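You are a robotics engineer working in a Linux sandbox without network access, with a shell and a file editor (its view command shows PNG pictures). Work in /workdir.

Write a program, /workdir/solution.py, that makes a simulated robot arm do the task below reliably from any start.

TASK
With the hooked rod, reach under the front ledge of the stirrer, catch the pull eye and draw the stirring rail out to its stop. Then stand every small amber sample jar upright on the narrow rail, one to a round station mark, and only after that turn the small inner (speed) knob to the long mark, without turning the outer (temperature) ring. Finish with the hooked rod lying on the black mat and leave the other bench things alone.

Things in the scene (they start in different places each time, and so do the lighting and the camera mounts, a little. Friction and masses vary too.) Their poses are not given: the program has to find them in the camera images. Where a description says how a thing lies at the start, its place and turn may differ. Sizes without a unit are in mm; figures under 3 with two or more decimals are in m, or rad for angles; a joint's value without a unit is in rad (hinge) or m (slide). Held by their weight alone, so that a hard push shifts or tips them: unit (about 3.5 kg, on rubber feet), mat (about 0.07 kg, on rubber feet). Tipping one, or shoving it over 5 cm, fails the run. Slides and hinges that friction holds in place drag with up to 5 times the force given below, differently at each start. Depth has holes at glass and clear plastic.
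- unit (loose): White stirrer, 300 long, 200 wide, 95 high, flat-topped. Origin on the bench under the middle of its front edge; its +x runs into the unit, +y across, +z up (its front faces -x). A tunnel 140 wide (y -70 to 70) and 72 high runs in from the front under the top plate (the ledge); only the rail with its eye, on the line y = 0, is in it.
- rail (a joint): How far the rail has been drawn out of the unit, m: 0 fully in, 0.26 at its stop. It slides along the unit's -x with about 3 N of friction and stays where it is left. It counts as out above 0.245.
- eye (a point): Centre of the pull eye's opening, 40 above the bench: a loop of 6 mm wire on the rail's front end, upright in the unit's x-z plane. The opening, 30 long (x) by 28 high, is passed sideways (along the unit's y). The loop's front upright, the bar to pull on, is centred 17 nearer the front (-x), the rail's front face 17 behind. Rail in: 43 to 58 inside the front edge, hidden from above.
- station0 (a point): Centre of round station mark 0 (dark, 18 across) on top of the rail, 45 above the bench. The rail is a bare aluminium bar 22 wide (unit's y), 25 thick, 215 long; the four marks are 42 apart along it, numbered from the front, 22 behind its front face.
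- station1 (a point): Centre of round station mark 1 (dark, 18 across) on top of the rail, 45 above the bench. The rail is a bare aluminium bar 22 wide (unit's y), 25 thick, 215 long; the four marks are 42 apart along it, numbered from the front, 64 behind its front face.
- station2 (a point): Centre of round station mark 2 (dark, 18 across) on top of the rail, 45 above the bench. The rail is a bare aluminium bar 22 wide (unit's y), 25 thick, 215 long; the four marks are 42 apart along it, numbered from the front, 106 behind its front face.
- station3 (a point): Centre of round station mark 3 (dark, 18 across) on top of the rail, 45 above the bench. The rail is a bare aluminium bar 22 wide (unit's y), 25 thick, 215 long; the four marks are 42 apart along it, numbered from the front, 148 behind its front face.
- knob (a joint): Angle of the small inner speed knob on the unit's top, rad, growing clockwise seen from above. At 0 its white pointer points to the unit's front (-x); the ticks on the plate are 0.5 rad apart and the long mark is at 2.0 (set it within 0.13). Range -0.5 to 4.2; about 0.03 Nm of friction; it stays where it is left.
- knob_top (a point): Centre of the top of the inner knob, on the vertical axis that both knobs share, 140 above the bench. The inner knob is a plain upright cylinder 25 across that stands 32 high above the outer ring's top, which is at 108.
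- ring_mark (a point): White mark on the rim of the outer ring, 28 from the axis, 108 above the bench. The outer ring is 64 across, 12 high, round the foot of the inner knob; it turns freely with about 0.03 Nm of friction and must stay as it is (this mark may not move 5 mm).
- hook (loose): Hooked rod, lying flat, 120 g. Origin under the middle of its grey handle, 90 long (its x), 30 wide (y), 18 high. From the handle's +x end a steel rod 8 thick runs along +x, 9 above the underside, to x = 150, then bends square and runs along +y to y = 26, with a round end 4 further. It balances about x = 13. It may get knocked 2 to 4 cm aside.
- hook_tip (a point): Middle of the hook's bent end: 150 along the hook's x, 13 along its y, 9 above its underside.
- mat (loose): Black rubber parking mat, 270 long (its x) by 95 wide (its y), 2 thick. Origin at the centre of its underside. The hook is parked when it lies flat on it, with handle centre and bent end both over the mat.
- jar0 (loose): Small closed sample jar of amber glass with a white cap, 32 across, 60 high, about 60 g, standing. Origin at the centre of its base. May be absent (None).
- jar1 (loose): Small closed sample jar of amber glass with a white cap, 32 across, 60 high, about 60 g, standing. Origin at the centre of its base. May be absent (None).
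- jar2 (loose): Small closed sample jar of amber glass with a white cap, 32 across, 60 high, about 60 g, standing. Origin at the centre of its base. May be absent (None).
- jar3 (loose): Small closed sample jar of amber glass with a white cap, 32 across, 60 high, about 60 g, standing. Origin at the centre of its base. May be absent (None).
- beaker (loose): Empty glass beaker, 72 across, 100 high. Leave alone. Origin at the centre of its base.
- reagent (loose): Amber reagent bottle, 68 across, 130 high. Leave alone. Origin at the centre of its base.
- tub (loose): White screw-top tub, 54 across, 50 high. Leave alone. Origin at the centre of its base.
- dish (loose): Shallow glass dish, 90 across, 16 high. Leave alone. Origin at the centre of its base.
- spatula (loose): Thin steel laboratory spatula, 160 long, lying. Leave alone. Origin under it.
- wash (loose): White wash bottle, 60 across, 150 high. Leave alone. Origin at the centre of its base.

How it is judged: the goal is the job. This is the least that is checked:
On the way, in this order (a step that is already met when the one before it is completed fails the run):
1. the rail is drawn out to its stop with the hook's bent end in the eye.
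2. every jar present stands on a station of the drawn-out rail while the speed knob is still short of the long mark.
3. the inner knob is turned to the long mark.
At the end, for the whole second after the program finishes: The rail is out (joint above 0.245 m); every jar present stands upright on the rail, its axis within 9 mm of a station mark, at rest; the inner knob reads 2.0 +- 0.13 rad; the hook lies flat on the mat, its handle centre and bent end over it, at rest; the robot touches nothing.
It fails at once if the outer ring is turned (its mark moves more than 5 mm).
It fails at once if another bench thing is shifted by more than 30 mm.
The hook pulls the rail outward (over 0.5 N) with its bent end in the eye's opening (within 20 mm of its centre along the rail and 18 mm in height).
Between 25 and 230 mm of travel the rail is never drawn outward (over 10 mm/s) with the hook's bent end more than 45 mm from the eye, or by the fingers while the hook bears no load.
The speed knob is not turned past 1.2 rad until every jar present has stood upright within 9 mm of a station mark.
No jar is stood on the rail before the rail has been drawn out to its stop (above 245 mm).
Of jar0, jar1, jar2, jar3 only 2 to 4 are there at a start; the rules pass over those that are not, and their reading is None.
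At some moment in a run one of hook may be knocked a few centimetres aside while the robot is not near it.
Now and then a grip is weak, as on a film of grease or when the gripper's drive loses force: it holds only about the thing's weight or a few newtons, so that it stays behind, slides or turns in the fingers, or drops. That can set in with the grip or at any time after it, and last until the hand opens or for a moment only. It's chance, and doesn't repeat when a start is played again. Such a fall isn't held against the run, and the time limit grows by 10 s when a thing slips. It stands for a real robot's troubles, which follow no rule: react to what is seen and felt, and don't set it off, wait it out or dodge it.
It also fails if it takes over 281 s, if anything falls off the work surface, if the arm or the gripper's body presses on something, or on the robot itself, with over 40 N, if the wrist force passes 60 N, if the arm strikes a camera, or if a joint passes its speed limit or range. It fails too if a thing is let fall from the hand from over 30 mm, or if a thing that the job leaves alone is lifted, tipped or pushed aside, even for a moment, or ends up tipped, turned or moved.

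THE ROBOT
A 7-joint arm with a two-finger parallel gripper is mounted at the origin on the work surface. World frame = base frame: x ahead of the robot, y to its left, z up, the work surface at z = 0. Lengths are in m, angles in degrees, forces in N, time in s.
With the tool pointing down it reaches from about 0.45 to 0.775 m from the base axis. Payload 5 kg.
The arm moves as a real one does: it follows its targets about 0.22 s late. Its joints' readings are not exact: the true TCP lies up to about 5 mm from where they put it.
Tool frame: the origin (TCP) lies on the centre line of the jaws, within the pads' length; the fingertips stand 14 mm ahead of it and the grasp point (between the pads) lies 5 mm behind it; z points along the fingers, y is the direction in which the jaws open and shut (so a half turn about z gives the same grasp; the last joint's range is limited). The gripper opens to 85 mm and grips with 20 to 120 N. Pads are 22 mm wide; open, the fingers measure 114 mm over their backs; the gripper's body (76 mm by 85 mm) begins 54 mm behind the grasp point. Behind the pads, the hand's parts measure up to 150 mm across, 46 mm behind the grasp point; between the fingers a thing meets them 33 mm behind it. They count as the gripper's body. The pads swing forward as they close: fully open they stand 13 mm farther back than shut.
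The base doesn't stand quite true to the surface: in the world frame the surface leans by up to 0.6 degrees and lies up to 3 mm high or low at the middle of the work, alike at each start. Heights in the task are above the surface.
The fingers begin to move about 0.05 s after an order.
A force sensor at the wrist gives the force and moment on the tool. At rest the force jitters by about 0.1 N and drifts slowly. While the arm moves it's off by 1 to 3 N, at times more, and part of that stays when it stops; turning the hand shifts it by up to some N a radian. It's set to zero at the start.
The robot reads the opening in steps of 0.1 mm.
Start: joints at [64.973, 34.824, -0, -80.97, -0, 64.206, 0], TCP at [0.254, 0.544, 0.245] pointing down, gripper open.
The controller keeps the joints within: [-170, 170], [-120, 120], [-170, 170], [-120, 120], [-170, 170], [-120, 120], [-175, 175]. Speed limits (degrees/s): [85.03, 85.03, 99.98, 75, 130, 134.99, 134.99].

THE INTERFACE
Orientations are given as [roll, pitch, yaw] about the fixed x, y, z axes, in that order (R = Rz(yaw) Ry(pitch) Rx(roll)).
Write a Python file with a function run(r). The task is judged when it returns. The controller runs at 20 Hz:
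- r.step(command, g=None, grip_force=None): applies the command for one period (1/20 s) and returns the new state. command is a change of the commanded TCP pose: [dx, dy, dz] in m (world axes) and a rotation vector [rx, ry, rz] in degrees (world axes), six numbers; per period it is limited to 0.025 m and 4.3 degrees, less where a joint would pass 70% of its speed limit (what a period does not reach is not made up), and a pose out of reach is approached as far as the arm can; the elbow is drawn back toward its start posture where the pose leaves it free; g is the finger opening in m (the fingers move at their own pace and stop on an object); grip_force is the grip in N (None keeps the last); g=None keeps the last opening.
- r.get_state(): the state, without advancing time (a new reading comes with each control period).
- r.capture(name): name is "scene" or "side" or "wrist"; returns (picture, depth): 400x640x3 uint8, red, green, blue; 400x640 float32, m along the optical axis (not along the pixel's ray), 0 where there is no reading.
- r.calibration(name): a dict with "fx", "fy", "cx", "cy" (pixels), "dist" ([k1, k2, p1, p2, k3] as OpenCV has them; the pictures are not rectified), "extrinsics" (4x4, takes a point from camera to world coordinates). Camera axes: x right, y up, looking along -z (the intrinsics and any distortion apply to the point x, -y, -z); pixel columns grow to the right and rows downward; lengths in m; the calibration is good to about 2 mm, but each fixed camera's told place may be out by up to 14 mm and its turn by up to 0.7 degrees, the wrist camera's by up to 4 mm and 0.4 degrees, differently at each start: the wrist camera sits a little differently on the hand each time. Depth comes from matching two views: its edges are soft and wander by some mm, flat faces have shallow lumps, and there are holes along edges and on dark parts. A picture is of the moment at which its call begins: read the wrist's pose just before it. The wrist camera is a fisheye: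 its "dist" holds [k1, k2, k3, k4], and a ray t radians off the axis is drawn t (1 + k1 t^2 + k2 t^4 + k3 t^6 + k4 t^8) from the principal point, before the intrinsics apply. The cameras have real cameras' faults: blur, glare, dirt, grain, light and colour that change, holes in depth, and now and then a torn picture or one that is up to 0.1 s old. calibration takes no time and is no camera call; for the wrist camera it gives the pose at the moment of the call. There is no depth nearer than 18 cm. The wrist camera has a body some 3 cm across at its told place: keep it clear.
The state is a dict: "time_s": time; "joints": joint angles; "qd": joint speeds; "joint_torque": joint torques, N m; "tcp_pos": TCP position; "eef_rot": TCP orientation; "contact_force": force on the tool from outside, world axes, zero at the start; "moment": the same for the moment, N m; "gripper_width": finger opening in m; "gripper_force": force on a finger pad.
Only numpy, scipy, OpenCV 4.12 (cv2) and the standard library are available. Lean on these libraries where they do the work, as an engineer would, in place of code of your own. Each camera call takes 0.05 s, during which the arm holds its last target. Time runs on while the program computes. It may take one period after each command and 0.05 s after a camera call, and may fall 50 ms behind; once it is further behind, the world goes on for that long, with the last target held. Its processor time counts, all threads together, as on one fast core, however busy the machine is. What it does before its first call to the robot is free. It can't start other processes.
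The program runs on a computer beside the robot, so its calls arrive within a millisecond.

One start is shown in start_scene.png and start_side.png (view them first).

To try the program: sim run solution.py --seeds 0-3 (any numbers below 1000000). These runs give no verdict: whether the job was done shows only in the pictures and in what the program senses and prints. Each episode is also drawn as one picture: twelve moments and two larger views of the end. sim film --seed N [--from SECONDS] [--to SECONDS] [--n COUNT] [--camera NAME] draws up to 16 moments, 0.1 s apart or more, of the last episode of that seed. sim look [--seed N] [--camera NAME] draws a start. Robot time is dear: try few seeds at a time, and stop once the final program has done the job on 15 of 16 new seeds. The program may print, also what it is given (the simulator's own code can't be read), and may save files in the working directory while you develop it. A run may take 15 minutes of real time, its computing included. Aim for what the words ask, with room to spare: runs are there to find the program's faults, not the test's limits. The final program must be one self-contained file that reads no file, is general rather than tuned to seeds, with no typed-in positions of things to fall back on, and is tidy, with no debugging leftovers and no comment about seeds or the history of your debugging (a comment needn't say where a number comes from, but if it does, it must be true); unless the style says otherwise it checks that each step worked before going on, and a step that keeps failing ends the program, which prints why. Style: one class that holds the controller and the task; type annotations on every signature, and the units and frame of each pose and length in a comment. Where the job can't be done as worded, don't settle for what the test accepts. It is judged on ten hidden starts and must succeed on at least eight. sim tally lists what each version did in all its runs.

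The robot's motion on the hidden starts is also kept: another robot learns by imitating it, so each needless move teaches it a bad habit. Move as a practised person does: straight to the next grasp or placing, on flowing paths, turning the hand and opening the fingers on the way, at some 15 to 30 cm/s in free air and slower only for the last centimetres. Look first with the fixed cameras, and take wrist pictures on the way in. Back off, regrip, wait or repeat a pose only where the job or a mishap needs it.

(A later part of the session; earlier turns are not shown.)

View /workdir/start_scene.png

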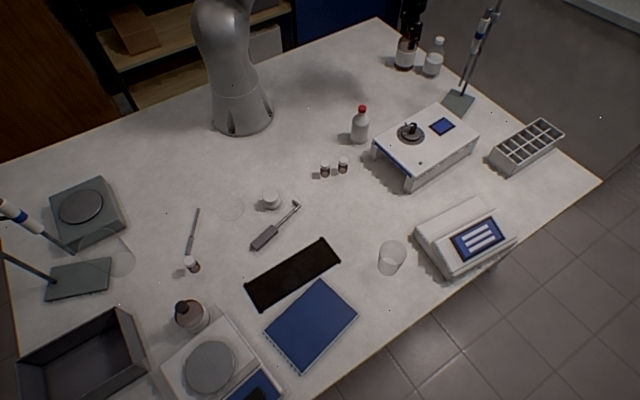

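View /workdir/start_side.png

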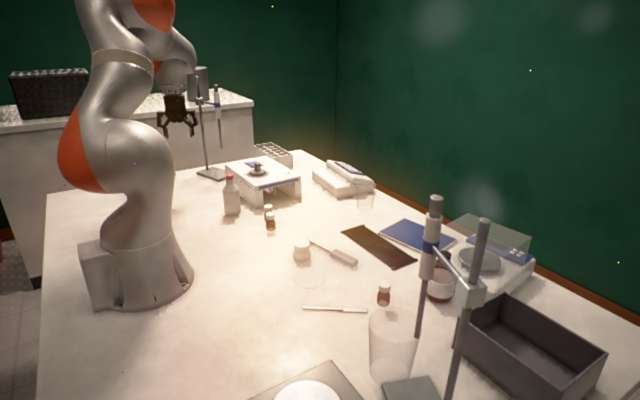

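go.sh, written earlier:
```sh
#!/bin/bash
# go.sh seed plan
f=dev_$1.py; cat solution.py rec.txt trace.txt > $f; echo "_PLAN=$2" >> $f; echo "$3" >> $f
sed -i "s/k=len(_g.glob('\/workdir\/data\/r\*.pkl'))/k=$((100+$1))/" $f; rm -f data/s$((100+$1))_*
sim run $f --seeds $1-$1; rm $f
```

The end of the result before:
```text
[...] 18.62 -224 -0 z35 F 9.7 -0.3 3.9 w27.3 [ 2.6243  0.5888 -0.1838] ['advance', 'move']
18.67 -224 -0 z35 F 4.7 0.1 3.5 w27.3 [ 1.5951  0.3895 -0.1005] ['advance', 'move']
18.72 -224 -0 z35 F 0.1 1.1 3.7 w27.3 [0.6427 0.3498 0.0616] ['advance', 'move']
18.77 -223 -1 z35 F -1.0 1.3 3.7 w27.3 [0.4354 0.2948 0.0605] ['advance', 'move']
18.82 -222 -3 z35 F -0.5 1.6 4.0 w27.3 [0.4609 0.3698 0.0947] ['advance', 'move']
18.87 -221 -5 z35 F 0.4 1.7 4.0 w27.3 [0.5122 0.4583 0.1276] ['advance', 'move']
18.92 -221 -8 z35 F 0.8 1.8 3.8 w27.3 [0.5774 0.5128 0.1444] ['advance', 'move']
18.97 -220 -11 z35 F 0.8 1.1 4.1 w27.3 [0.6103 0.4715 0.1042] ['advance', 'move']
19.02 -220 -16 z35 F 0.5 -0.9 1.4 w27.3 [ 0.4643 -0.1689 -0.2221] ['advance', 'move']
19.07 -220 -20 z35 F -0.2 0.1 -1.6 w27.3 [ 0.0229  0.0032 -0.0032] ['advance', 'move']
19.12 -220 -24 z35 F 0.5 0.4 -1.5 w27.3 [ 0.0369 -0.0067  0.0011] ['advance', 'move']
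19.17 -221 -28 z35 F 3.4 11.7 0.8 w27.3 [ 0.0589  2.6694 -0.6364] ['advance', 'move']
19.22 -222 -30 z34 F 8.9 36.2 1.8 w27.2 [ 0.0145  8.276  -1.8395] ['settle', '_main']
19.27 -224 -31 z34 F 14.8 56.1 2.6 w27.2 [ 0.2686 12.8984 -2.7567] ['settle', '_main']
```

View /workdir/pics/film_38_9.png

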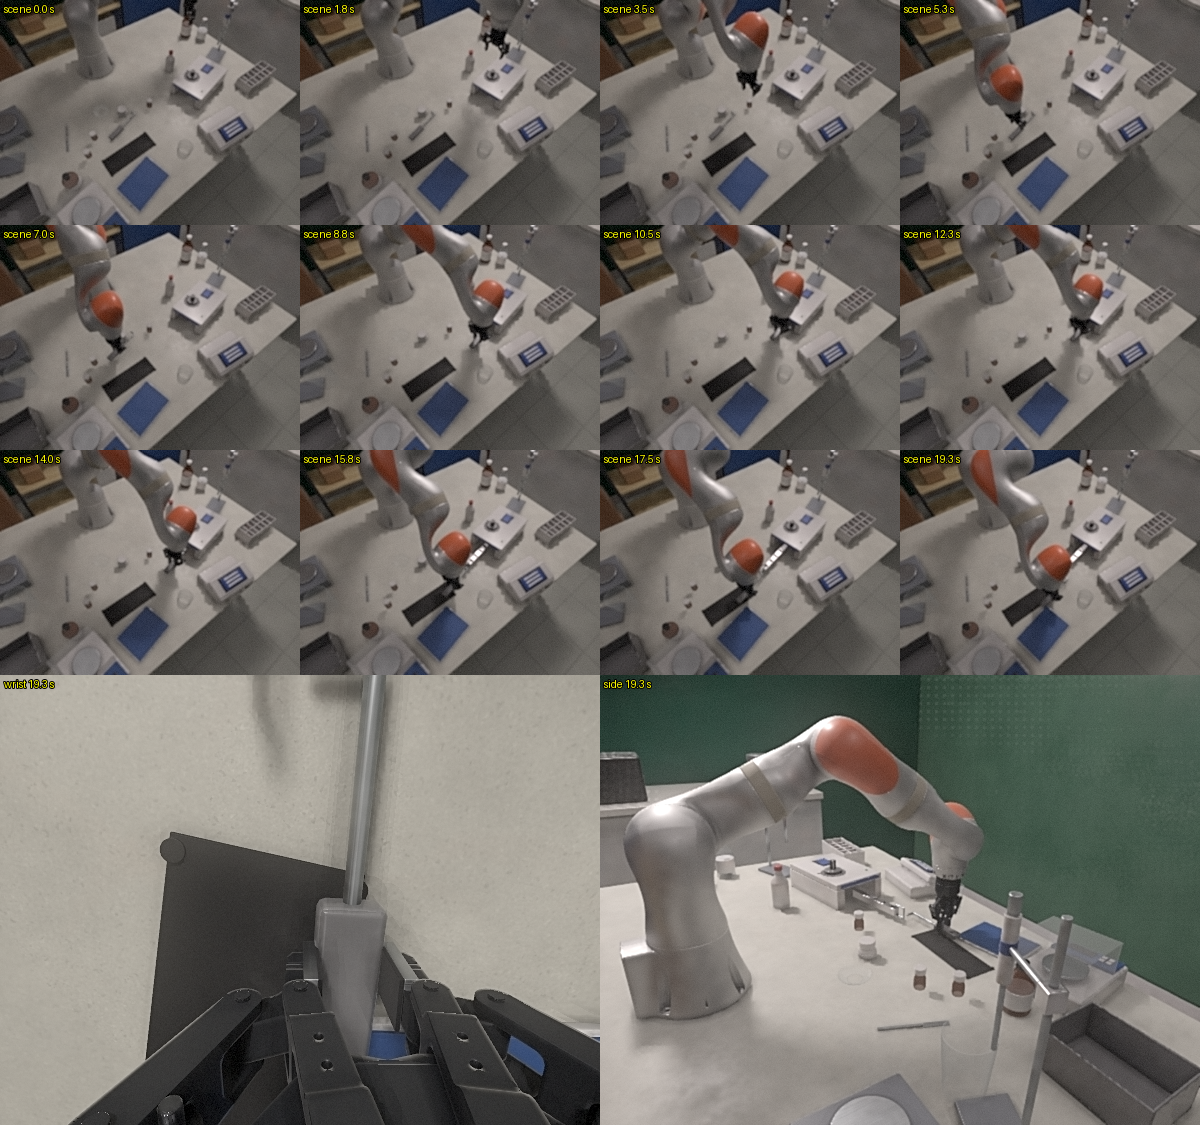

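```bash
cd /workdir && wc -l solution.py && sed -n 1,420p solution.py
```

```bash
cd /workdir && sed -n 420,840p solution.py
```

```bash
cd /workdir && sed -n 840,1300p solution.py
```

```bash
cd /workdir && cat ed.py go.sh rec.txt trace.txt lib.py; ls; du -sh data
```

```text
1251 solution.py
"""Draw the stirrer's rail out with the hook, stand the jars on it and set the speed knob.

Conventions, unless a comment says otherwise:
  * lengths are in m, angles in rad, forces in N, times in s;
  * a "pose" is the hand's [x, y, z, yaw, pitch] in the world frame: the TCP's position, and
    R = Rz(yaw) Ry(pitch) Rx(pi), so that the fingers point straight down at pitch 0;
  * a "frame" is a thing's [x, y, yaw] in the world frame;
  * a "height" is measured up from the bench, a "z" in the world frame.
"""
from collections import deque
from itertools import count
from typing import Any, Callable, Optional, Sequence

import cv2
import numpy as np
from scipy import ndimage, optimize
from scipy.spatial.transform import Rotation

Array = np.ndarray
Shot = dict[str, Any]                     # one picture with its points: see StirrerTask.look
Box = tuple[float, float, float, float]   # x from, x to, y from, y to; m, in a thing's own frame
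Part = tuple[Box, float]                  # outline round the TCP, and its underside above the TCP
Test = Callable[[], bool]

PERIOD = 0.05                             # s
FREE, NEAR, CREEP = 0.25, 0.13, 0.008     # m/s: in free air, close to things, onto a support
RADIAL_SPEED = 0.28                       # m/s to or from the base axis, times sin(elbow angle / 2)
TURN_SPEED = 1.2                          # rad/s
WRIST_RANGE = np.radians(160)             # rad of yaw either side of the arm's own direction
OPEN = 0.054                              # m between the fingers on the way to a grasp
FINGERTIP = 0.014                         # m ahead of the TCP
WRIST_TO_TCP = 0.286                      # m, along the fingers
SHOULDER = (0.0, 0.0, 0.36)               # m, world frame
TRIES = 4
WORK_AREA = (0.2, 0.9, -0.7, 0.7)         # m, world frame: round what the arm can reach
UP = np.array([0.0, 0.0, 1.0, 0.0, 0.0])  # added to a pose, raises it

# The stirrer: m, unit frame.
UNIT_BOX = (0.0, 0.3, -0.1, 0.1)
UNIT_HEIGHT, RAIL_HEIGHT, EYE_HEIGHT, KNOB_HEIGHT = 0.095, 0.045, 0.040, 0.140
EYE_IN = (0.043, 0.058)                   # x between which the eye's centre lies at the start
EYE_OUT = EYE_IN[1] - 0.26                # its x with the rail at the stop
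EYE_TO_PULL, EYE_TO_PUSH = 0.010, 0.024   # from it to the bent end, touching behind / before the bar
BESIDE_EYE = -0.028                       # y of the bent end's middle when it is clear of the loop
PULL_LANE = (-0.425, 0.0, -0.09, 0.017)    # swept by the rail, the hook and the fingers
STATIONS = (0.039, 0.081, 0.123, 0.165)   # x behind the eye's centre
MARK_RADIUS, KNOB_RADIUS = 0.009, 0.0125
KNOB_GOAL = 2.0                           # rad

# The hook: m, hook frame.
HANDLE_BOX = (-0.045, 0.045, -0.015, 0.015)
ROD_BOX = (0.045, 0.154, -0.004, 0.004)
BEND_BOX = (0.146, 0.154, 0.0, 0.030)
HOOK_TIP = (0.150, 0.013, 0.009)          # middle of the bent end
HANDLE_HEIGHT = 0.018
HOOK_FORCE = 100.0                        # N of grip

# The mat and the jars: m, each in its own frame.
MAT_BOX = (-0.135, 0.135, -0.0475, 0.0475)
MAT_HEIGHT = 0.002
JAR_RADIUS, CAP_RADIUS, JAR_HEIGHT = 0.016, 0.015, 0.060
JAR_GRIP_HEIGHT = 0.038                   # TCP above the jar's base
JAR_LOAD = ((-JAR_RADIUS, JAR_RADIUS, -JAR_RADIUS, JAR_RADIUS), -JAR_GRIP_HEIGHT)


class StirrerTask:
    """Controller, perception and task logic for one run."""

    def __init__(self, robot: Any) -> None:
        self.robot = robot
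        self.state = robot.get_state()
        self.target = self.hand()                        # pose that runs along straight lines
        self.trail = deque([self.target] * 5, maxlen=5)  # its last values; their mean is sent
        self.sent_position = self.target[:3]             # m, world: what the robot has been told
        self.sent_rotation = self.rotation(self.target)  # tool to world, likewise
        self.forces = deque([self.state["contact_force"]] * 4, maxlen=4)  # N, world axes
        self.opening = 0.085                             # m, commanded
        self.grip_force = 20.0                           # N, commanded
        self.lenses = {name: self.lens(name) for name in ("scene", "wrist")}
        self.mount_shift = np.zeros(3)     # m, tool frame: wrist camera's true less told place
        self.scene_shift = np.zeros(2)     # m, world: true less seen xy for the scene camera
        self.soundings: list[Array] = []   # points [x, y, z] of the bench, m, world
        self.clutter = np.zeros((0, 4))    # upright cylinders [x, y, radius, height], m, world
        self.bare = np.zeros((0, 2))       # m, world xy: spots with bare bench all round
        self.blind = np.zeros((0, 2))      # m, world xy: spots with no depth, as under glassware
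        self.unit, self.hook, self.mat = np.zeros((3, 3))  # frames
        self.knob = np.zeros(2)            # m, world xy
        self.jars: list[Array] = []        # to be placed: [x, y, height of the base], m, world
        self.jar_count = 0
        self.placed: set[int] = set()      # numbers of the stations that hold a jar
        self.eye = float(np.mean(EYE_IN))  # m, unit x of the eye's centre
        self.eye_known = True              # if not, the eye is at self.eye or farther in
        self.rail_y = 0.0                  # m, unit y of the rail's centre line
        self.rail_out = False
        self.marks_seen = False
        self.grip_x = self.grip_z = 0.0    # m, hook frame: where the TCP is while the hook is held

    # ------------------------------------------------------------------ geometry

    @staticmethod
    def wrap(angle: float, period: float = 2 * np.pi) -> float:
        return (angle + period / 2) % period - period / 2

    @staticmethod
    def to_world(frame: Array, xy: Sequence[float] | Array) -> Array:
        """Points (m) given in a frame -> world xy."""
        c, s = np.cos(frame[2]), np.sin(frame[2])
        return np.asarray(xy) @ np.array([[c, s], [-s, c]]) + frame[:2]

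    @staticmethod
    def to_local(frame: Array, xy: Array) -> Array:
        """World xy (m) -> points in a frame."""
        c, s = np.cos(frame[2]), np.sin(frame[2])
        return (xy - frame[:2]) @ np.array([[c, -s], [s, c]])

    @staticmethod
    def box_distance(xy: Array, box: Box) -> Array:
        """Distance (m) from points in a box's frame to the box; negative inside."""
        dx = np.maximum(box[0] - xy[..., 0], xy[..., 0] - box[1])
        dy = np.maximum(box[2] - xy[..., 1], xy[..., 1] - box[3])
        return np.where((dx > 0) & (dy > 0), np.hypot(dx, dy), np.maximum(dx, dy))

    def hook_distance(self, xy: Array) -> Array:
        """Distance (m) from points in the hook's frame to its outline; negative inside."""
        return np.min([self.box_distance(xy, box) for box in (HANDLE_BOX, ROD_BOX, BEND_BOX)], axis=0)

    @staticmethod
    def rotation(pose: Array) -> Rotation:
        return Rotation.from_euler("xyz", [np.pi, pose[4], pose[3]])

    def bench(self, xy: Array) -> float:
        """World z (m) of the bench at world xy (m), from the nearest soundings."""
        if not self.soundings:
            return 0.0
        known = np.array(self.soundings)
        weights = (np.sum((known[:, :2] - xy[:2]) ** 2, axis=1) + 0.03 ** 2) ** -2
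        return float(np.average(known[:, 2], weights=weights))

    def pose_at(self, xy: Array, height: float, yaw: float, pitch: float = 0.0) -> Array:
        """Pose at world xy (m) with the TCP at a height (m)."""
        return np.array([xy[0], xy[1], self.bench(xy) + height, yaw, pitch])

    def nearest_yaw(self, xy: Array, yaw: float) -> float:
        """The same yaw, in the turn that the last joint has at world xy (m)."""
        azimuth = np.arctan2(xy[1], xy[0])
        return azimuth + self.wrap(yaw - azimuth)

    def station(self, number: int) -> Array:
        """World xy (m) of a station mark."""
        return self.to_world(self.unit, (self.eye + STATIONS[number], self.rail_y))

    # ------------------------------------------------------------------ motion

    def hand(self) -> Array:
        """The measured pose."""
        _, pitch, yaw = np.radians(self.state["eef_rot"])
        return np.array([*self.state["tcp_pos"], yaw, pitch])

    def tick(self) -> None:
        """One control period. The running mean of the target rounds corners and ramps speed."""
        self.trail.append(self.target)
        pose = np.mean(self.trail, axis=0)
        step = pose[:3] - self.sent_position
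        turn = (self.rotation(pose) * self.sent_rotation.inv()).as_rotvec()
        step *= min(1.0, 1.1 * FREE * PERIOD / max(np.linalg.norm(step), 1e-9))
        turn *= min(1.0, 1.1 * TURN_SPEED * PERIOD / max(np.linalg.norm(turn), 1e-9))
        self.state = self.robot.step([*step, *np.degrees(turn)], self.opening, self.grip_force)
        self.sent_position = self.sent_position + step
        self.sent_rotation = Rotation.from_rotvec(turn) * self.sent_rotation
        self.forces.append(self.state["contact_force"])

    def advance(self, goal: Array, speed: float) -> bool:
        """Move the target one period toward a pose at a speed (m/s); True once it is there."""
        way = goal - self.target
        radius = np.linalg.norm(self.target[:2])
        outward = way[:2] @ self.target[:2] / radius
        swing = (self.target[0] * way[1] - self.target[1] * way[0]) / radius ** 2
        radial_speed = RADIAL_SPEED * max(abs(np.sin(np.radians(self.state["joints"][3]) / 2)), 0.2)
        time_left = max(np.linalg.norm(way[:3]) / speed, abs(outward) / radial_speed, PERIOD,
                        max(abs(way[3]), abs(way[3] - swing), 2.5 * abs(way[4])) / TURN_SPEED)
        self.target = self.target + way * PERIOD / time_left
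        self.tick()
        return time_left <= PERIOD

    def move(self, goal: Array, speed: float, stop: Optional[Test] = None) -> bool:
        """Send the target to a pose; the arm flows on into the next move. False if stopped."""
        while True:
            arrived = self.advance(goal, speed)
            if stop and stop():
                self.halt()
                return False
            if arrived:
                return True

    def settle(self, within: float = 0.001, stop: Optional[Test] = None) -> bool:
        """Let the arm come within a distance (m) of the target. False if stopped."""
        for waited in range(1, 100):
            rotation = Rotation.from_euler("xyz", self.state["eef_rot"], degrees=True)
            if (np.linalg.norm(self.state["tcp_pos"] - self.target[:3]) < within
                    and (rotation * self.rotation(self.target).inv()).magnitude() < 8 * within):
                return True
            if waited % 25 == 0:  # at rest but short: make up what the joints' speed limits cut off
                self.sent_position, self.sent_rotation = self.state["tcp_pos"], rotation
            self.tick()
            if stop and stop():
                self.halt()
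                return False
        raise RuntimeError("the arm does not reach its pose")

    def halt(self) -> None:
        """Take back the part of the motion that the arm has not yet made."""
        self.target = np.array([*self.state["tcp_pos"], *np.mean(self.trail, axis=0)[3:]])
        self.trail.extend([self.target] * len(self.trail))
        self.tick()

    def feeler(self, direction: Sequence[float] | Array, limit: float) -> Test:
        """Test for the force along a world direction having grown by a limit (N) from now."""
        before = np.mean(self.forces, axis=0)
        return lambda: bool((self.state["contact_force"] - before) @ direction > limit)

    def empty(self) -> bool:
        """Whether the fingers have closed on nothing."""
        return self.state["gripper_width"] < 0.018

    def weak(self) -> bool:
        """Whether the grip has lost its force."""
        return self.state["gripper_force"] < 10.0 or self.empty()

    def descend(self, grasp: Array, over: float) -> bool:
        """Line up a distance (m) above a grasp pose, then go down onto it. False if obstructed."""
        self.move(grasp + over * UP, NEAR)
        if np.linalg.norm((self.hand() - grasp)[:2]) > 0.015:
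            self.settle(0.008)
        struck = self.feeler((0, 0, 1), 8.0)
        if self.move(grasp, NEAR, struck) and self.settle(0.0015, struck):
            return True
        self.move(self.target + 0.03 * UP, NEAR)
        return False

    def grip(self, width: float, force: float = 20.0) -> bool:
        """Close the fingers with a force (N); True if they stop on a thing of a width (m)."""
        self.opening, self.grip_force = 0.0, force
        widths: list[float] = []
        while len(widths) < 4 or (widths[-2] - widths[-1] > 0.0004 and len(widths) < 30):
            self.tick()
            widths.append(self.state["gripper_width"])
        return abs(widths[-1] - width) < 0.005

    def release(self, opening: float = OPEN) -> None:
        """Open the fingers toward a width (m), and wait until they are most of the way there."""
        self.opening = opening
        for _ in range(12):
            self.tick()
            if self.state["gripper_width"] > opening - 0.012:
                break

    def lift(self, rise: float, force: float) -> bool:
        """Lift the gripped thing by a distance (m), holding it with a force (N). If the grip gives
        way as it takes the weight, grip anew on the spot."""
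        grasp, width = self.target, self.state["gripper_width"]
        for _ in range(TRIES):
            self.advance(grasp + rise * UP, 0.8 * NEAR)
            self.grip_force = force
            if self.move(grasp + rise * UP, 0.8 * NEAR, self.weak):
                return True
            print("The grip gave way: gripping anew.")
            self.release(width + 0.014)
            self.move(grasp, NEAR)
            self.settle(0.0015)
            if not self.grip(width):
                break
        return False

    def set_down(self, rest: Array, early: float) -> bool:
        """Lower the load to a pose until it is borne, ready for a touch a distance (m) early."""
        struck = self.feeler((0, 0, 1), 6.0)
        if not (self.move(rest + early * UP, 0.09, struck) and self.settle(0.002, struck)):
            return True
        return not self.move(rest - 0.007 * UP, CREEP, self.feeler((0, 0, 1), 2.5))

    # ------------------------------------------------------------------ keeping clear of things

    def obstacles(self, but: Optional[Array] = None) -> Array:
        """Upright cylinders [x, y, radius, height] (m, world) for everything but one jar."""
        rows = [[*jar[:2], JAR_RADIUS, jar[2] + JAR_HEIGHT] for jar in self.jars if jar is not but]
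        rows += [[*self.station(number), JAR_RADIUS, RAIL_HEIGHT + JAR_HEIGHT] for number in self.placed]
        rows += [[*xy, 0.015, UNIT_HEIGHT] for xy in
                 self.to_world(self.unit, self.grid((0.015, 0.285, -0.085, 0.085), 0.017).reshape(-1, 2))]
        rows += [[*self.to_world(self.unit, (x, 0.0)), 0.011, RAIL_HEIGHT]
                 for x in np.arange(self.eye + 0.025, 0.0, 0.01)]
        rows += [[*self.to_world(self.unit, (self.eye + x, 0.0)), 0.004, EYE_HEIGHT + 0.02]
                 for x in (-0.017, -0.006, 0.006, 0.017)]
        rows.append([*self.knob, 0.032, KNOB_HEIGHT])
        return np.vstack([rows, self.clutter])

    @staticmethod
    def hand_parts(opening: float, pitch: float = 0.0) -> list[Part]:
        """The hand at an opening (m) and a pitch (rad), as outlines seen from above."""
        fingers, links = opening / 2 + 0.015, 0.062 + 0.15 * opening
        boxes = (  # m, upright hand: x from, to; y from, to; above the TCP from, to
            (-0.012, 0.012, -fingers, fingers, -FINGERTIP, 0.02),           # pads
            (-0.018, 0.018, -fingers - 0.012, fingers + 0.012, 0.02, 0.04),  # fingers
            (-0.02, 0.02, -links, links, 0.04, 0.075),                      # links
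            (-0.041, 0.041, -0.045, 0.045, 0.059, 0.1),                     # body
            (-0.041, 0.041, -0.045, 0.045, 0.1, 0.15),
            (0.03, 0.092, -0.005, 0.045, 0.105, 0.15),                      # camera
            (-0.055, 0.055, -0.055, 0.055, 0.15, 0.21),                     # flange
            (-0.08, 0.08, -0.08, 0.08, 0.21, 0.33))                         # wrist
        c, s, parts = np.cos(pitch), np.sin(pitch), []
        for box in boxes:
            x, up = np.meshgrid(box[:2], box[4:])
            ahead = c * x + s * up
            parts.append(((ahead.min(), ahead.max(), box[2], box[3]), (c * up - s * x).min()))
        return parts

    def gaps(self, pose: Array, box: Box, things: Array) -> Array:
        """Level distance (m) from a part's outline, with the hand at a pose, to each cylinder."""
        return self.box_distance(self.to_local(pose[[0, 1, 3]], things[:, :2]), box) - things[:, 2]

    def clearance(self, pose: Array, parts: list[Part], things: Array) -> float:
        """Least level distance (m, at most 0.015) from parts of the hand at a pose to cylinders."""
        things = things[np.linalg.norm(things[:, :2] - pose[:2], axis=1) < 0.2 + 0.15 * abs(pose[4])]
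        return min(np.min(self.gaps(pose, box, things)[things[:, 3] > pose[2] + low - 0.006],
                          initial=0.015) for box, low in parts)

    def travel(self, goal: Array, load: Optional[Part] = None) -> bool:
        """Go to a pose on a taut arch over whatever the hand or its load would come near.
        False if the load is lost on the way."""
        margin, path = 0.022, np.linspace(self.target, goal, 30)
        things = self.obstacles()
        things = things[np.linalg.norm(things[:, None, :2] - path[::5, :2], axis=2).min(axis=1) < 0.22]
        need = path[:, 2].copy()
        for box, low in self.hand_parts(0.032) + [load] if load else self.hand_parts(self.opening):
            gaps = np.array([self.gaps(pose, box, things) for pose in path])
            at_ends = np.where(gaps[[0, -1]] > 0, gaps[[0, -1]], np.inf).min(axis=0)
            near = gaps < np.clip(at_ends - 0.002, 0.005, margin)
            need = np.maximum(need, np.where(near, things[:, 3] + margin - low, 0).max(axis=1, initial=0))
        corners = [0]
        while (last := corners[-1]) < len(path) - 1:
            slopes = (need[last + 1:] - need[last]) / np.arange(1, len(path) - last)
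            corners.append(last + 1 + int(np.flatnonzero(slopes > slopes.max() - 1e-6)[-1]))
        path[:, 2] = need
        for pose in (*path[corners], goal):
            way = pose - self.target
            speed = 0.7 * FREE if abs(way[2]) > 2 * np.linalg.norm(way[:2]) else FREE
            if np.abs(way).max() > 1e-4 and not self.move(pose, speed, self.empty if load else None):
                return False
        return True

    # ------------------------------------------------------------------ cameras

    def lens(self, name: str) -> tuple[Array, Array, Array]:
        """Camera matrix, distortion, and each pixel's ray (camera frame, 1 m along the axis)."""
        told = self.robot.calibration(name)
        matrix = np.array([[told["fx"], 0, told["cx"]], [0, told["fy"], told["cy"]], [0, 0, 1]])
        dist = np.asarray(told["dist"], float)
        undistort = cv2.fisheye.undistortPoints if name == "wrist" else cv2.undistortPoints
        pixels = np.ascontiguousarray(np.mgrid[:400, :640][::-1].reshape(2, -1).T, np.float32)
        flat = undistort(pixels[:, None], matrix, dist)[:, 0]
        return matrix, dist, np.c_[flat[:, 0], -flat[:, 1], -np.ones(len(flat))].astype(np.float32)

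    def look(self, name: str) -> Shot:
        """A "picture" with the "camera" (4x4, world) and "hand" poses, its points' world "xy" and
        "height" (m), and the bench's "plane" (a, b, c of world z = a x + b y + c) as it shows it."""
        self.state = self.robot.get_state()
        camera, hand = np.array(self.robot.calibration(name)["extrinsics"]), self.hand()
        picture, depth = self.robot.capture(name)
        if name == "wrist":
            camera[:3, 3] += self.rotation(hand).apply(self.mount_shift)
        else:
            camera[:2, 3] += self.scene_shift
        seen = np.flatnonzero(depth)
        points = self.lenses[name][2][seen] * depth.ravel()[seen, None]
        points = points @ np.float32(camera[:3, :3].T) + np.float32(camera[:3, 3])
        sample = points[::40]
        sample = sample[(np.abs(sample[:, 2]) < 0.04) & (np.hypot(*sample[:, :2].T) < 1.0)]
        plane = np.array([0.0, 0.0, self.bench(hand)])
        if len(sample) > 100:
            plane[2] = np.median(sample[:, 2])
            rows = np.c_[sample[:, :2], np.ones(len(sample))]
            for tolerance in (0.006, 0.003, 0.0015) if name == "wrist" else (0.02, 0.01, 0.005):
                flat = np.abs(rows @ plane - sample[:, 2]) < tolerance
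                plane = np.linalg.lstsq(rows[flat], sample[flat, 2], rcond=None)[0]
        height = points @ np.float32([-plane[0], -plane[1], 1]) - np.float32(plane[2])
        return {"name": name, "picture": picture, "camera": camera, "hand": hand, "plane": plane,
                "xy": points[:, :2], "height": height}

    def sight(self, hover: Array) -> list[Shot]:
        """Travel to a pose and take wrist pictures while the hand curves on downward."""
        self.travel(hover)
        shots = []
        for period in range(8):
            self.advance(hover - 0.04 * UP, 0.1)
            if period in (3, 5, 7):
                shots.append(self.look("wrist"))
        return shots

    def sound(self, shots: list[Shot], xy: Array) -> None:
        """Note the bench's z at world xy (m) as the wrist shots saw it."""
        self.soundings.append(np.array([*xy, np.median([shot["plane"] @ [*xy, 1] for shot in shots])]))

    def pixels(self, name: str, camera: Array, points: Array) -> Array:
        """Pixel (column, row) of points (m) given in the frame in which `camera` (4x4) stands."""
        matrix, dist, _ = self.lenses[name]
        local = (points.reshape(-1, 3) - camera[:3, 3]) @ camera[:3, :3] * [1, -1, -1]
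        project = cv2.fisheye.projectPoints if name == "wrist" else cv2.projectPoints
        flat = project(local[:, None], np.zeros(3), np.zeros(3), matrix, dist)[0]
        return flat.reshape(*points.shape[:-1], 2)

    @staticmethod
    def grid(area: Box, cell: float) -> Array:
        """Cell centres [row, column, xy] (m) over an area; columns run along x, rows along y."""
        return np.stack(np.meshgrid(*(low + cell * np.arange(round((high - low) / cell) + 1)
                                      for low, high in (area[:2], area[2:]))), axis=-1)

    def top_view(self, shot: Shot, frame: Array, area: Box, cell: float, z: float,
                 last_row: int = 399) -> Array:
        """Colour picture of an area (m, in a frame) of the level plane at world z (m).
        NaN where the area is out of view or below the shot's last usable pixel row."""
        xy = self.to_world(frame, self.grid(area, cell))
```

```text
        xy = self.to_world(frame, self.grid(area, cell))
        at = self.pixels(shot["name"], shot["camera"], np.dstack([xy, np.full(xy.shape[:2], z)]))
        view = cv2.remap(shot["picture"], np.float32(at), None, cv2.INTER_LINEAR).astype(np.float32)
        view[self.box_distance(at, (0, 639, 0, last_row)) > 0] = np.nan
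        return view

    def evidence(self, shots: list[Shot], frame: Array, area: Box, cell: float,
                 band: tuple[float, float]) -> Array:
        """Map of an area (m, in a frame): +1 where the shots saw a surface within a band of
        heights (m), -1 where they saw one outside it, 0 where they saw nothing.
        What is far above the band, such as the arm, is left out."""
        rows, columns = self.grid(area, cell).shape[:2]
        votes, counts = np.zeros((2, rows * columns))
        c, s = np.float32(np.cos(frame[2]) / cell), np.float32(np.sin(frame[2]) / cell)
        for shot in shots:
            x, y = (shot["xy"][:, i] - np.float32(frame[i]) for i in (0, 1))
            column = c * x + s * y + np.float32(0.5 - area[0] / cell)
            row = c * y - s * x + np.float32(0.5 - area[2] / cell)
            keep = np.flatnonzero((column > 0) & (column < columns) & (row > 0) & (row < rows)
                                  & (shot["height"] < band[1] + 0.04))
            index = row[keep].astype(int) * columns + column[keep].astype(int)
            height = shot["height"][keep]
            votes += np.bincount(index, (height > band[0]) & (height < band[1]), len(votes))
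            counts += np.bincount(index, minlength=len(votes))
        return np.float32((2 * votes - counts) / np.maximum(counts, 1)).reshape(rows, columns)

    def match(self, image: Array, frame: Array, area: Box, cell: float,
              distance_to: Callable[[Array], Array], extent: Box, rim: float,
              turns: Sequence[float] | Array) -> tuple[Array, float]:
        """Best frame, and its score (1 is perfect), for a shape in an evidence map of an area.

        `distance_to` gives the signed distance (m) from points in the shape's frame to its edge.
        What counts is a rim (m) to either side of that edge, within `extent` (m, the shape's
        frame). `turns` are the yaws to try, relative to the map's frame."""
        best, found = -1.0, frame
        corners = np.array([[x, y] for x in extent[:2] for y in extent[2:]])
        for turn in turns:
            turned = np.array([0.0, 0.0, turn])
            low, high = (end(self.to_world(turned, corners), axis=0) for end in (np.min, np.max))
            own = self.to_local(turned, self.grid((low[0], high[0], low[1], high[1]), cell))
            distance = distance_to(own)
            mask = np.clip(-2 * distance / cell, -1, 1) * np.clip((rim - abs(distance)) / cell + 0.5, 0, 1)
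            mask *= self.box_distance(own, extent) < cell / 2
            mask /= 2 * np.where(mask > 0, mask[mask > 0].sum(), -mask[mask < 0].sum())
            _, score, _, at = cv2.minMaxLoc(cv2.matchTemplate(image, np.float32(mask), cv2.TM_CCORR))
            if score > best:
                origin = np.array([area[0], area[2]]) + cell * np.array(at) - low
                best, found = score, np.array([*self.to_world(frame, origin), frame[2] + turn])
        return found, best

    def calibrate_mount(self) -> None:
        """Find the wrist camera's true place on the hand from the outlines of the open pads."""
        y = self.state["gripper_width"] / 2
        # Three edges of each pad (m, tool frame), and for each the way out of the pad.
        ends = np.array([[(0.0095, y + 0.002, 0.001), (0.0095, y + 0.005, 0.001)],
                         [(0.004, y, 0.001), (-0.004, y, 0.001)],
                         [(-0.0105, y, -0.006), (-0.0105, y, -0.014)]])
        out = np.array([(1, 0, 1), (0, -1, 1), (-1, -1, 0)]) * 0.001
        ends, out = np.vstack([ends, ends * [1, -1, 1]]), np.vstack([out, out * [1, -1, 1]])
        edges = np.linspace(ends[:, 0], ends[:, 1], 8, axis=1)
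        steps = np.arange(-18, 18, 0.25)  # pixels across an edge
        for _ in range(TRIES):
            shot, tool = self.look("wrist"), np.eye(4)
            tool[:3, :3], tool[:3, 3] = self.rotation(shot["hand"]).as_matrix(), shot["hand"][:3]
            camera = np.linalg.inv(tool) @ shot["camera"]
            grey = cv2.GaussianBlur(shot["picture"].mean(axis=2), (0, 0), 0.7)
            shift = np.zeros(3)
            for _ in range(2):
                lines = self.pixels("wrist", camera, edges - shift)
                outward = self.pixels("wrist", camera, edges[:, 0] - shift + out) - lines[:, 0]
                normals = (lines[:, -1] - lines[:, 0])[:, ::-1] * [1, -1]
                normals *= (np.sign(np.sum(normals * outward, 1)) / np.hypot(*normals.T))[:, None]
                at = lines[:, None] + steps[:, None, None] * normals[:, None, None]
                profiles = ndimage.map_coordinates(grey, [at[..., 1], at[..., 0]], order=1).mean(2)
                seen = np.sum(lines.mean(1) * normals, 1) + steps[np.gradient(profiles, axis=1).argmax(1)]
                fit = optimize.least_squares(
                    lambda d: np.sum(self.pixels("wrist", camera, edges - d).mean(1) * normals, 1) - seen,
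                    shift, loss="soft_l1", x_scale=0.001)
                shift = fit.x
            if np.abs(fit.fun).max() < 2.0 and np.abs(shift).max() < 0.007:
                self.mount_shift = shift
                return
        print("The pads' outlines are unclear: using the wrist camera's told place.")

    # ------------------------------------------------------------------ finding things

    def find_disc(self, shots: list[Shot], near: Array, reach: float, radius: float,
                  height: float) -> Optional[Array]:
        """World xy (m) of a level disc of a radius and height (m) within a reach (m) of world xy."""
        frame, size, cell = np.array([near[0], near[1], 0.0]), radius + 0.004, 0.001
        area = (-size - reach, size + reach) * 2
        image = self.evidence(shots, frame, area, cell, (height - 0.005, height + 0.005))
        found, score = self.match(image, frame, area, cell, lambda xy: np.linalg.norm(xy, axis=-1) - radius,
                                  (-size, size) * 2, 0.004, [0.0])
        return found[:2] if score > 0.45 else None

    def find_rectangle(self, mask: Array, cell: float, box: Box) -> Optional[Array]:
        """Frame (centred, x along its length) of the blob of a box's size in a work-area map."""
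        places, labels = self.grid(WORK_AREA, cell), ndimage.label(mask)[0]
        best, found = 0.04, None
        for label in np.flatnonzero(np.bincount(labels.ravel())[1:] > 500) + 1:
            centre, (length, width), angle = cv2.minAreaRect(np.float32(places[labels == label]))
            if length < width:
                length, width, angle = width, length, angle + 90
            misfit = abs(length - (box[1] - box[0])) + abs(width - (box[3] - box[2]))
            if misfit < best:
                best, found = misfit, np.array([*centre, np.radians(angle)])
        return found

    def find_unit(self, shots: list[Shot]) -> bool:
        """Place the stirrer and its knob roughly, from scene shots."""
        cell, world = 0.004, np.zeros(3)
        top = self.evidence(shots, world, WORK_AREA, cell, (UNIT_HEIGHT - 0.01, UNIT_HEIGHT + 0.012))
        frame = self.find_rectangle(ndimage.binary_closing(top > 0, iterations=2), cell, UNIT_BOX)
        if frame is None:
            return False
        raised = self.evidence(shots, world, WORK_AREA, cell, (KNOB_HEIGHT - 0.015, KNOB_HEIGHT + 0.01))
        points = self.grid(WORK_AREA, cell)[raised > 0]
        points = points[self.box_distance(self.to_local(frame, points), (-0.14, 0.14, -0.09, 0.09)) < 0]
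        if not len(points):
            return False
        self.knob = np.median(points, axis=0)
        if self.to_local(frame, self.knob)[0] > 0:  # the knob is on the front half
            frame[2] += np.pi
        self.unit = np.array([*self.to_world(frame, (-UNIT_BOX[1] / 2, 0.0)), self.nearest_yaw(frame, frame[2])])
        return True

    def find_mat(self, shot: Shot) -> bool:
        """Place the mat, from a scene shot: it is far darker than the bench round it."""
        cell, middle = 0.004, (np.mean(WORK_AREA[:2]), np.mean(WORK_AREA[2:]), 1.0)
        grey = self.top_view(shot, np.zeros(3), WORK_AREA, cell, shot["plane"] @ middle).max(axis=2)
        grey = np.nan_to_num(grey, nan=np.nanmedian(grey))
        around = cv2.resize(ndimage.percentile_filter(grey[::8, ::8], 70, 11), grey.shape[::-1])
        for darkness in (0.35, 0.25, 0.5, 0.65):
            dark = ndimage.binary_opening(grey < darkness * around, np.ones((11, 11)))
            if (frame := self.find_rectangle(dark, cell, MAT_BOX)) is not None:
                self.mat = frame
                return True
        return False

    def find_hook(self, shots: list[Shot], frame: Array, area: Box, degrees: float) -> bool:
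        """Place the hook roughly, from scene shots, in an area (m, in a frame) and a span of yaw."""
        image = self.evidence(shots, frame, area, 0.004, (0.007, 0.036))
        found, score = self.match(image, frame, area, 0.004, self.hook_distance, (-0.06, 0.168, -0.028, 0.044),
                                  0.012, np.radians(np.arange(-degrees, degrees + 1, 5)))
        if score > 0.45:
            self.hook = found
        return score > 0.45

    def find_jars(self, shots: list[Shot]) -> list[Array]:
        """[x, y, 0] (m, world) of each jar, not yet listed, that shots show standing on the bench."""
        xy, height = np.vstack([s["xy"] for s in shots]), np.concatenate([s["height"] for s in shots])
        keep = (height > 0.04) & (height < 0.16) & (np.abs(np.hypot(*xy.T) - 0.6) < 0.22)
        xy, height = xy[keep], height[keep]
        if self.rail_out:
            keep = self.box_distance(self.to_local(self.unit, xy), (self.eye - 0.015, 0.0, -0.005, 0.005)) > 0.01
            xy, height = xy[keep], height[keep]
        cells, counts = tuple(((xy + 1) / 0.005).astype(int).T), np.zeros((400, 400), int)
        np.add.at(counts, cells, 1)
        labels = ndimage.label(counts > 1, np.ones((3, 3)))[0][cells]
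        jars = []
        for label in np.flatnonzero(np.bincount(labels)[1:] > 15 * len(shots)) + 1:
            points, heights = xy[labels == label], height[labels == label]
            top = np.percentile(heights, 75)
            narrow, wide = np.sqrt(np.abs(np.linalg.eigvalsh(np.cov(points.T))))
            centre = points[heights > top - 0.008].mean(axis=0)
            on_bottle = np.any((height > 0.11) & (np.linalg.norm(xy - centre, axis=1) < 0.035))
            listed = any(np.linalg.norm(centre - jar[:2]) < 0.025 for jar in self.jars)
            if abs(top - JAR_HEIGHT) < 0.006 and narrow > 0.0045 and wide < 0.012 and not (on_bottle or listed):
                away = centre - shots[0]["camera"][:2, 3]  # only the cap's near side is seen
                jars.append(np.array([*(centre + 0.005 * away / np.linalg.norm(away)), 0.0]))
        return jars

    def find_fallen_jar(self, shots: list[Shot], near: Array, reach: float) -> Optional[Array]:
        """Frame (centred, x toward the cap) of a jar on its side within a reach (m) of world xy:
        a patch of amber with a low cap at one end."""
        shot, frame, area = shots[-1], np.array([near[0], near[1], 0.0]), (-reach, reach) * 2
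        cell = 0.0015 if shot["name"] == "wrist" else 0.004
        view = self.top_view(shot, frame, area, cell, shot["plane"] @ [*near[:2], 1] + JAR_RADIUS)
        warmth = np.log((view[..., 0] + 10) / (view[..., 2] + 10))
        amber = ndimage.binary_opening(warmth > np.nanmedian(warmth) + 0.2, iterations=round(0.004 / cell))
        caps = self.evidence(shots, frame, area, cell, (0.021, 0.037)) > 0.5
        caps &= ~ndimage.binary_dilation(self.evidence(shots, frame, area, cell, (0.04, 0.2)) > 0, iterations=2)
        image, places = np.float32(2 * (amber | caps) - 1), self.grid(area, cell)
        outline = (-JAR_HEIGHT / 2, JAR_HEIGHT / 2, -JAR_RADIUS, JAR_RADIUS)
        labels, best, found = ndimage.label(amber)[0], 0.5, None
        for label in np.flatnonzero(np.abs(np.bincount(labels.ravel())[1:] * cell ** 2 - 0.0015) < 0.0009) + 1:
            body = places[labels == label].mean(axis=0)
            cap = places[caps & (np.linalg.norm(places - body, axis=-1) < 0.042)]
            if len(cap) * cell ** 2 < 0.0001:
                continue
            axis = np.median(cap, axis=0) - body
            close = np.where(np.linalg.norm(places - body, axis=-1) < 0.05, image, np.float32(-1))
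            guess, score = self.match(close, frame, area, cell, lambda xy: self.box_distance(xy, outline),
                                      (-0.038, 0.038, -0.024, 0.024), 0.008,
                                      np.arctan2(axis[1], axis[0]) + np.radians(np.arange(-24, 25, 3)))
            if score > best:
                best, found = score, guess
        return found

    def map_clutter(self, shots: list[Shot]) -> None:
        """Keep, as thin cylinders, whatever else scene shots show standing on the bench."""
        cell = 0.008
        xy, height = np.vstack([s["xy"] for s in shots]), np.concatenate([s["height"] for s in shots])
        keep = (height > 0.012) & (height < 0.18) & (xy[:, 0] > WORK_AREA[0]) & (np.hypot(*xy.T) < 0.9)
        xy, height = xy[keep], height[keep]
        keep = self.box_distance(self.to_local(self.unit, xy), UNIT_BOX) > 0.015
        keep &= (self.hook_distance(self.to_local(self.hook, xy)) > 0.012) | (height > 0.03)
        for jar in self.jars:  # a cone, as the cap's soft edge trails down behind it
            keep &= (np.linalg.norm(xy - jar[:2], axis=1) > 0.09 - height) | (height > JAR_HEIGHT + 0.015)
        cells, index, counts = np.unique(np.round(xy[keep] / cell) @ [1, 1j],
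                                         return_inverse=True, return_counts=True)
        tops = np.zeros(len(cells))
        np.maximum.at(tops, index, height[keep])
        solid = np.c_[cells.real * cell, cells.imag * cell, np.full(len(cells), cell / 2), tops]
        solid = solid[counts > len(shots)]
        # Glass gives no depth, so a bottle's body is assumed under each tall cap.
        bodies = solid[solid[:, 3] > 0.115] * [1, 1, 0, 0] + [0, 0, 0.02, 0.1]
        self.clutter = np.vstack([solid, bodies])
        flat, places = self.evidence(shots, np.zeros(3), WORK_AREA, cell, (-0.015, 0.008)), self.grid(WORK_AREA, cell)
        self.bare = places[ndimage.binary_erosion(flat > 0.5, np.ones((9, 9)))]
        self.blind = places[ndimage.binary_opening(ndimage.binary_closing(flat == 0, iterations=2), np.ones((5, 5)))]

    def survey(self) -> None:
        """Find everything roughly with the scene camera."""
        for _ in range(TRIES):
            shots = [self.look("scene") for _ in range(3)]
            self.jars += self.find_jars(shots)
            found = {"stirrer": self.find_unit(shots), "mat": self.find_mat(shots[-1]),
                     "hook": self.find_hook(shots, np.zeros(3), WORK_AREA, 180),
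                     "jars": 0 < len(self.jars) <= len(STATIONS)}
            if all(found.values()):
                self.jar_count = len(self.jars)
                self.map_clutter(shots)
                return
        raise RuntimeError(f"the scene camera does not show the {min(found, key=found.get)}")

    def measure_unit(self) -> None:
        """Pass over the stirrer's front edge on the way to the hook, measure it with the wrist
        camera, and shift all that the scene camera found to agree."""
        area, cell = (-0.045, 0.185, -0.145, 0.145), 0.001  # m, unit frame
        onward = self.pose_at(self.hook, 0.17, self.nearest_yaw(self.hook, self.hook[2]))
        for _ in range(TRIES):
            self.move(self.pose_at(self.to_world(self.unit, (0.06, 0.02)), 0.25, self.unit[2]), FREE)
            shots: list[Shot] = []
            while len(shots) < 4:
                for _ in range(3):
                    self.advance(onward, 0.8 * FREE)
                if self.to_local(self.unit, self.hand()[:2])[0] < 0.06:
                    shots.append(self.look("wrist"))
            image = self.evidence(shots, self.unit, area, cell, (UNIT_HEIGHT - 0.005, KNOB_HEIGHT))
            turns = np.radians(np.arange(-2.4, 2.5, 0.8))
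            for _ in range(2):
                self.advance(onward, FREE)
                found, score = self.match(image, self.unit, area, cell, lambda xy: self.box_distance(xy, UNIT_BOX),
                                          (-0.005, 0.14, -0.105, 0.105), 0.005, turns)
                turns = found[2] - self.unit[2] + np.radians([-0.4, -0.2, 0.0, 0.2, 0.4])
            if score > 0.35:
                self.sound(shots, found[:2])
                self.scene_shift, self.unit = found[:2] - self.unit[:2], found
                for places in (self.knob, self.hook, self.mat, self.clutter, self.bare, self.blind, *self.jars):
                    places[..., :2] += self.scene_shift
                return
        raise RuntimeError("the wrist camera does not show the stirrer's front edge")

    # ------------------------------------------------------------------ the hook and the rail

    def hook_pose(self, tip: Array, height: float, yaw: float, pitch: float = 0.0) -> Array:
        """Pose that holds the hook with the middle of its bent end at world xy and a height (m)."""
        pose = self.pose_at(tip, height, yaw, pitch)
        tip_to_tcp = np.array([self.grip_x, 0.0, self.grip_z]) - HOOK_TIP
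        pose[:3] += Rotation.from_euler("yz", [pitch, yaw]).apply(tip_to_tcp)
        return pose

    def rail_pose(self, x: float, y: float, swing: float = 0.0) -> Array:
        """Pose that holds the hook level, its bent end at unit x, y (m) and at the eye's height,
        swung by an angle (rad) from the rail's direction."""
        return self.hook_pose(self.to_world(self.unit, (x, y)), EYE_HEIGHT, self.unit[2] + swing)

    def shifted(self, ahead: float, left: float) -> Array:
        """The target pose, moved level along and across the hand's own x axis (m)."""
        return np.array([*self.to_world(self.target[[0, 1, 3]], (ahead, left)), *self.target[2:]])

    def tip(self) -> Array:
        """Unit xy (m) of the middle of the held hook's bent end."""
        ahead = (HOOK_TIP[0] - self.grip_x, HOOK_TIP[1])
        return self.to_local(self.unit, self.to_world(self.hand()[[0, 1, 3]], ahead))

    def unit_axis(self, turn: float) -> Array:
        """World direction at a turn (rad) from the unit's x axis."""
        return np.array([np.cos(self.unit[2] + turn), np.sin(self.unit[2] + turn), 0.0])

    def hook_load(self) -> Part:
        """The held hook as a part of the hand."""
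        return (HANDLE_BOX[0] - self.grip_x, ROD_BOX[1] - self.grip_x, HANDLE_BOX[2], BEND_BOX[3]), -self.grip_z

    def hook_slipped(self) -> bool:
        """Whether the hook has left its place in the fingers, by where the rod meets the handle."""
        area, cell, span = (0.008, 0.088, -0.0055, 0.0055), 0.0005, 16  # m, ahead of the TCP
        for _ in range(2):
            if self.empty():
                break
            shot = self.look("wrist")
            view = self.top_view(shot, shot["hand"][[0, 1, 3]], area, cell, shot["hand"][2] - self.grip_z + 0.016)
            grey = ndimage.gaussian_filter(np.nan_to_num(view.mean(axis=2)), (1, 1.5))
            # The round rod shows light and dark bands across its width; the flat handle doesn't.
            bands = np.log(np.abs(np.diff(grey, axis=0)).sum(axis=0) - np.abs(grey[-1] - grey[0]) + 3)
            rise = np.convolve(bands, np.repeat([1, -1], span), "valid")
            joint = area[0] + cell * (span + np.argmax(rise))
            if abs(joint - (HANDLE_BOX[1] - self.grip_x)) < 0.005:
                return False
        return True

    def measure_hook(self, shots: list[Shot]) -> Optional[tuple[float, float]]:
        """Place the hook exactly, from wrist shots; returns its bent end's height (m) and its pitch."""
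        found, extent = self.hook, (-0.052, 0.16, -0.022, 0.036)
        for area, cell, degrees in (((-0.12, 0.24, -0.12, 0.12), 0.002, np.arange(-30, 31, 3)),
                                    ((-0.06, 0.17, -0.035, 0.05), 0.001, np.arange(-1.5, 1.6, 0.5))):
            image = self.evidence(shots, found, area, cell, (0.007, 0.04))
            found, score = self.match(image, found, area, cell, self.hook_distance, extent,
                                      0.003 + 1.5 * cell, np.radians(degrees))
        xy = self.to_local(found, np.vstack([shot["xy"][::2] for shot in shots]))
        height = np.concatenate([shot["height"][::2] for shot in shots])
        handle = self.box_distance(xy, (-0.02, 0.04, -0.01, 0.01)) < 0
        rod = (self.box_distance(xy, (0.06, 0.12, -0.002, 0.002)) < 0) & (height > 0.007) & (height < 0.05)
        if score < 0.45 or min(handle.sum(), rod.sum()) < 20:
            return None
        self.hook = found
        self.sound(shots, found[:2])
        x0, axis0 = np.median(xy[handle, 0]), np.median(height[handle]) - 0.009
        x1, axis1 = np.median(xy[rod, 0]), np.median(height[rod]) - 0.0035
        slope = (axis1 - axis0) / (x1 - x0)
        if abs(slope) < 0.04:
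            slope = 0.0
        return max(axis0 + slope * (HOOK_TIP[0] - x0), HOOK_TIP[2]), -np.arctan(slope)

    def choose_hook_grip(self, shots: list[Shot], underside: float) -> None:
        """Choose place and opening for the grip on the handle, whose underside is at a height (m):
        near the balance point and deep, as far as the things that wrist shots show allow."""
        xy, height = self.to_local(self.hook, shots[-1]["xy"]), shots[-1]["height"]
        beside = (np.abs(xy[:, 0]) < 0.04) & (np.abs(np.abs(xy[:, 1]) - 0.032) < 0.013)
        xy, height, things, choices = xy[beside], height[beside], self.obstacles(), []
        things = things[things[:, 3] > 0.025]
        for x in (0.015, 0.0, -0.015):
            for opening in (OPEN, 0.042):
                under = (np.abs(xy[:, 0] - x) < 0.014) & (np.abs(xy[:, 1]) < opening / 2 + 0.012)
                floor = np.percentile(height[under], 95) if under.sum() > 20 else 0.0
                z = np.clip(floor + 0.0015 + FINGERTIP - underside, HANDLE_HEIGHT, HANDLE_HEIGHT + 0.011)
                pose = self.pose_at(self.to_world(self.hook, (x, 0.0)), underside + z, self.hook[2])
                room = min(self.clearance(pose, self.hand_parts(opening), things), 0.008)
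                choices.append((room - 2 * z - 0.001 * len(choices) / 6, x, z, opening))
        _, self.grip_x, self.grip_z, self.opening = max(choices)

    def pick_hook(self) -> bool:
        """Grip the hook's handle wherever it lies; True if its bent end hangs in the eye."""
        for _ in range(TRIES):
            self.opening = OPEN
            shots = self.sight(self.pose_at(self.to_world(self.hook, (0.015, 0.0)), 0.17,
                                            self.nearest_yaw(self.hook, self.hook[2])))
            if (lie := self.measure_hook(shots)) is None:
                self.find_hook([self.look("scene") for _ in range(3)], np.zeros(3), WORK_AREA, 180)
                continue
            height, pitch = lie
            self.choose_hook_grip(shots, height - HOOK_TIP[2] + (HOOK_TIP[0] - 0.015) * np.tan(pitch))
            grasp = self.hook_pose(self.to_world(self.hook, HOOK_TIP[:2]), height,
                                   self.nearest_yaw(self.hook, self.hook[2]), pitch)
            if self.descend(grasp, 0.07) and self.grip(HANDLE_BOX[3] - HANDLE_BOX[2]):
                x, y = self.tip()
                return height > EYE_HEIGHT - 0.018 and abs(y) < 0.02 and EYE_OUT - 0.04 < x < EYE_IN[1] + 0.02
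            self.release()
        raise RuntimeError("cannot find or grip the hook")

    def lift_hook(self) -> bool:
        """Take the gripped hook up, first drawing it from under the rail or the ledge if need be."""
        x, y = self.tip()
        front = min(self.eye, 0.0) - 0.03
        if x > front and abs(y) < (0.03 if x < -0.01 else UNIT_BOX[3]):
            self.move(self.target + 0.003 * UP, NEAR)
            self.move(self.shifted(front - x, 0.0), NEAR)
        return self.lift(0.036, HOOK_FORCE)

    def let_go_of_hook(self, in_eye: bool) -> None:
        """After a mishap, rest the handle on the bench and open the hand for a new grip."""
        if not self.empty():
            tip = self.to_world(self.unit, self.tip())
            height, pitch = (EYE_HEIGHT - 0.008, -0.1) if in_eye else (HOOK_TIP[2] + 0.005, 0.0)
            struck = self.feeler((0, 0, 1), 4.0)

            def over() -> bool:
                return struck() or self.state["gripper_width"] < 0.025

            if self.move(self.hook_pose(tip, height, self.target[3], pitch), 0.03, over):
                self.settle(0.003, over)
        self.hook = self.shifted(-self.grip_x, 0.0)[[0, 1, 3]]
        self.release()
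        self.move(self.target + 0.05 * UP, NEAR)

    def feel_for_eye(self) -> bool:
        """Run the bent end along the rail's line until it touches the eye's bar."""
        for y in (BESIDE_EYE, 0.0):
            self.move(self.rail_pose(self.eye - EYE_TO_PUSH - 0.016, y), 0.08)
        self.settle(0.002)
        if self.move(self.rail_pose(EYE_IN[1] - EYE_TO_PUSH + 0.01, 0.0), 0.02, self.feeler(self.unit_axis(np.pi), 2.0)):
            return False
        self.eye, self.eye_known = self.tip()[0] + EYE_TO_PUSH, True
        for y in (0.0, BESIDE_EYE):
            self.move(self.rail_pose(self.eye - EYE_TO_PUSH - 0.008, y), 0.06)
        self.settle(0.008)
        return True

    def thread_hook(self) -> bool:
        """Reach in beside the eye and pass the bent end sideways through it."""
        entry = self.rail_pose(min(self.eye - 0.04, -0.03), BESIDE_EYE)
        if not (self.lift_hook() and self.travel(entry, self.hook_load())):
            return False
        for _ in range(TRIES):
            if self.hook_slipped() or not (self.eye_known or self.feel_for_eye()):
                break
            struck = self.feeler(self.unit_axis(np.pi), 6.0)
            if not (self.move(self.rail_pose(self.eye + 0.001, BESIDE_EYE), NEAR, struck)
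                    and self.settle(0.008, struck)):
```

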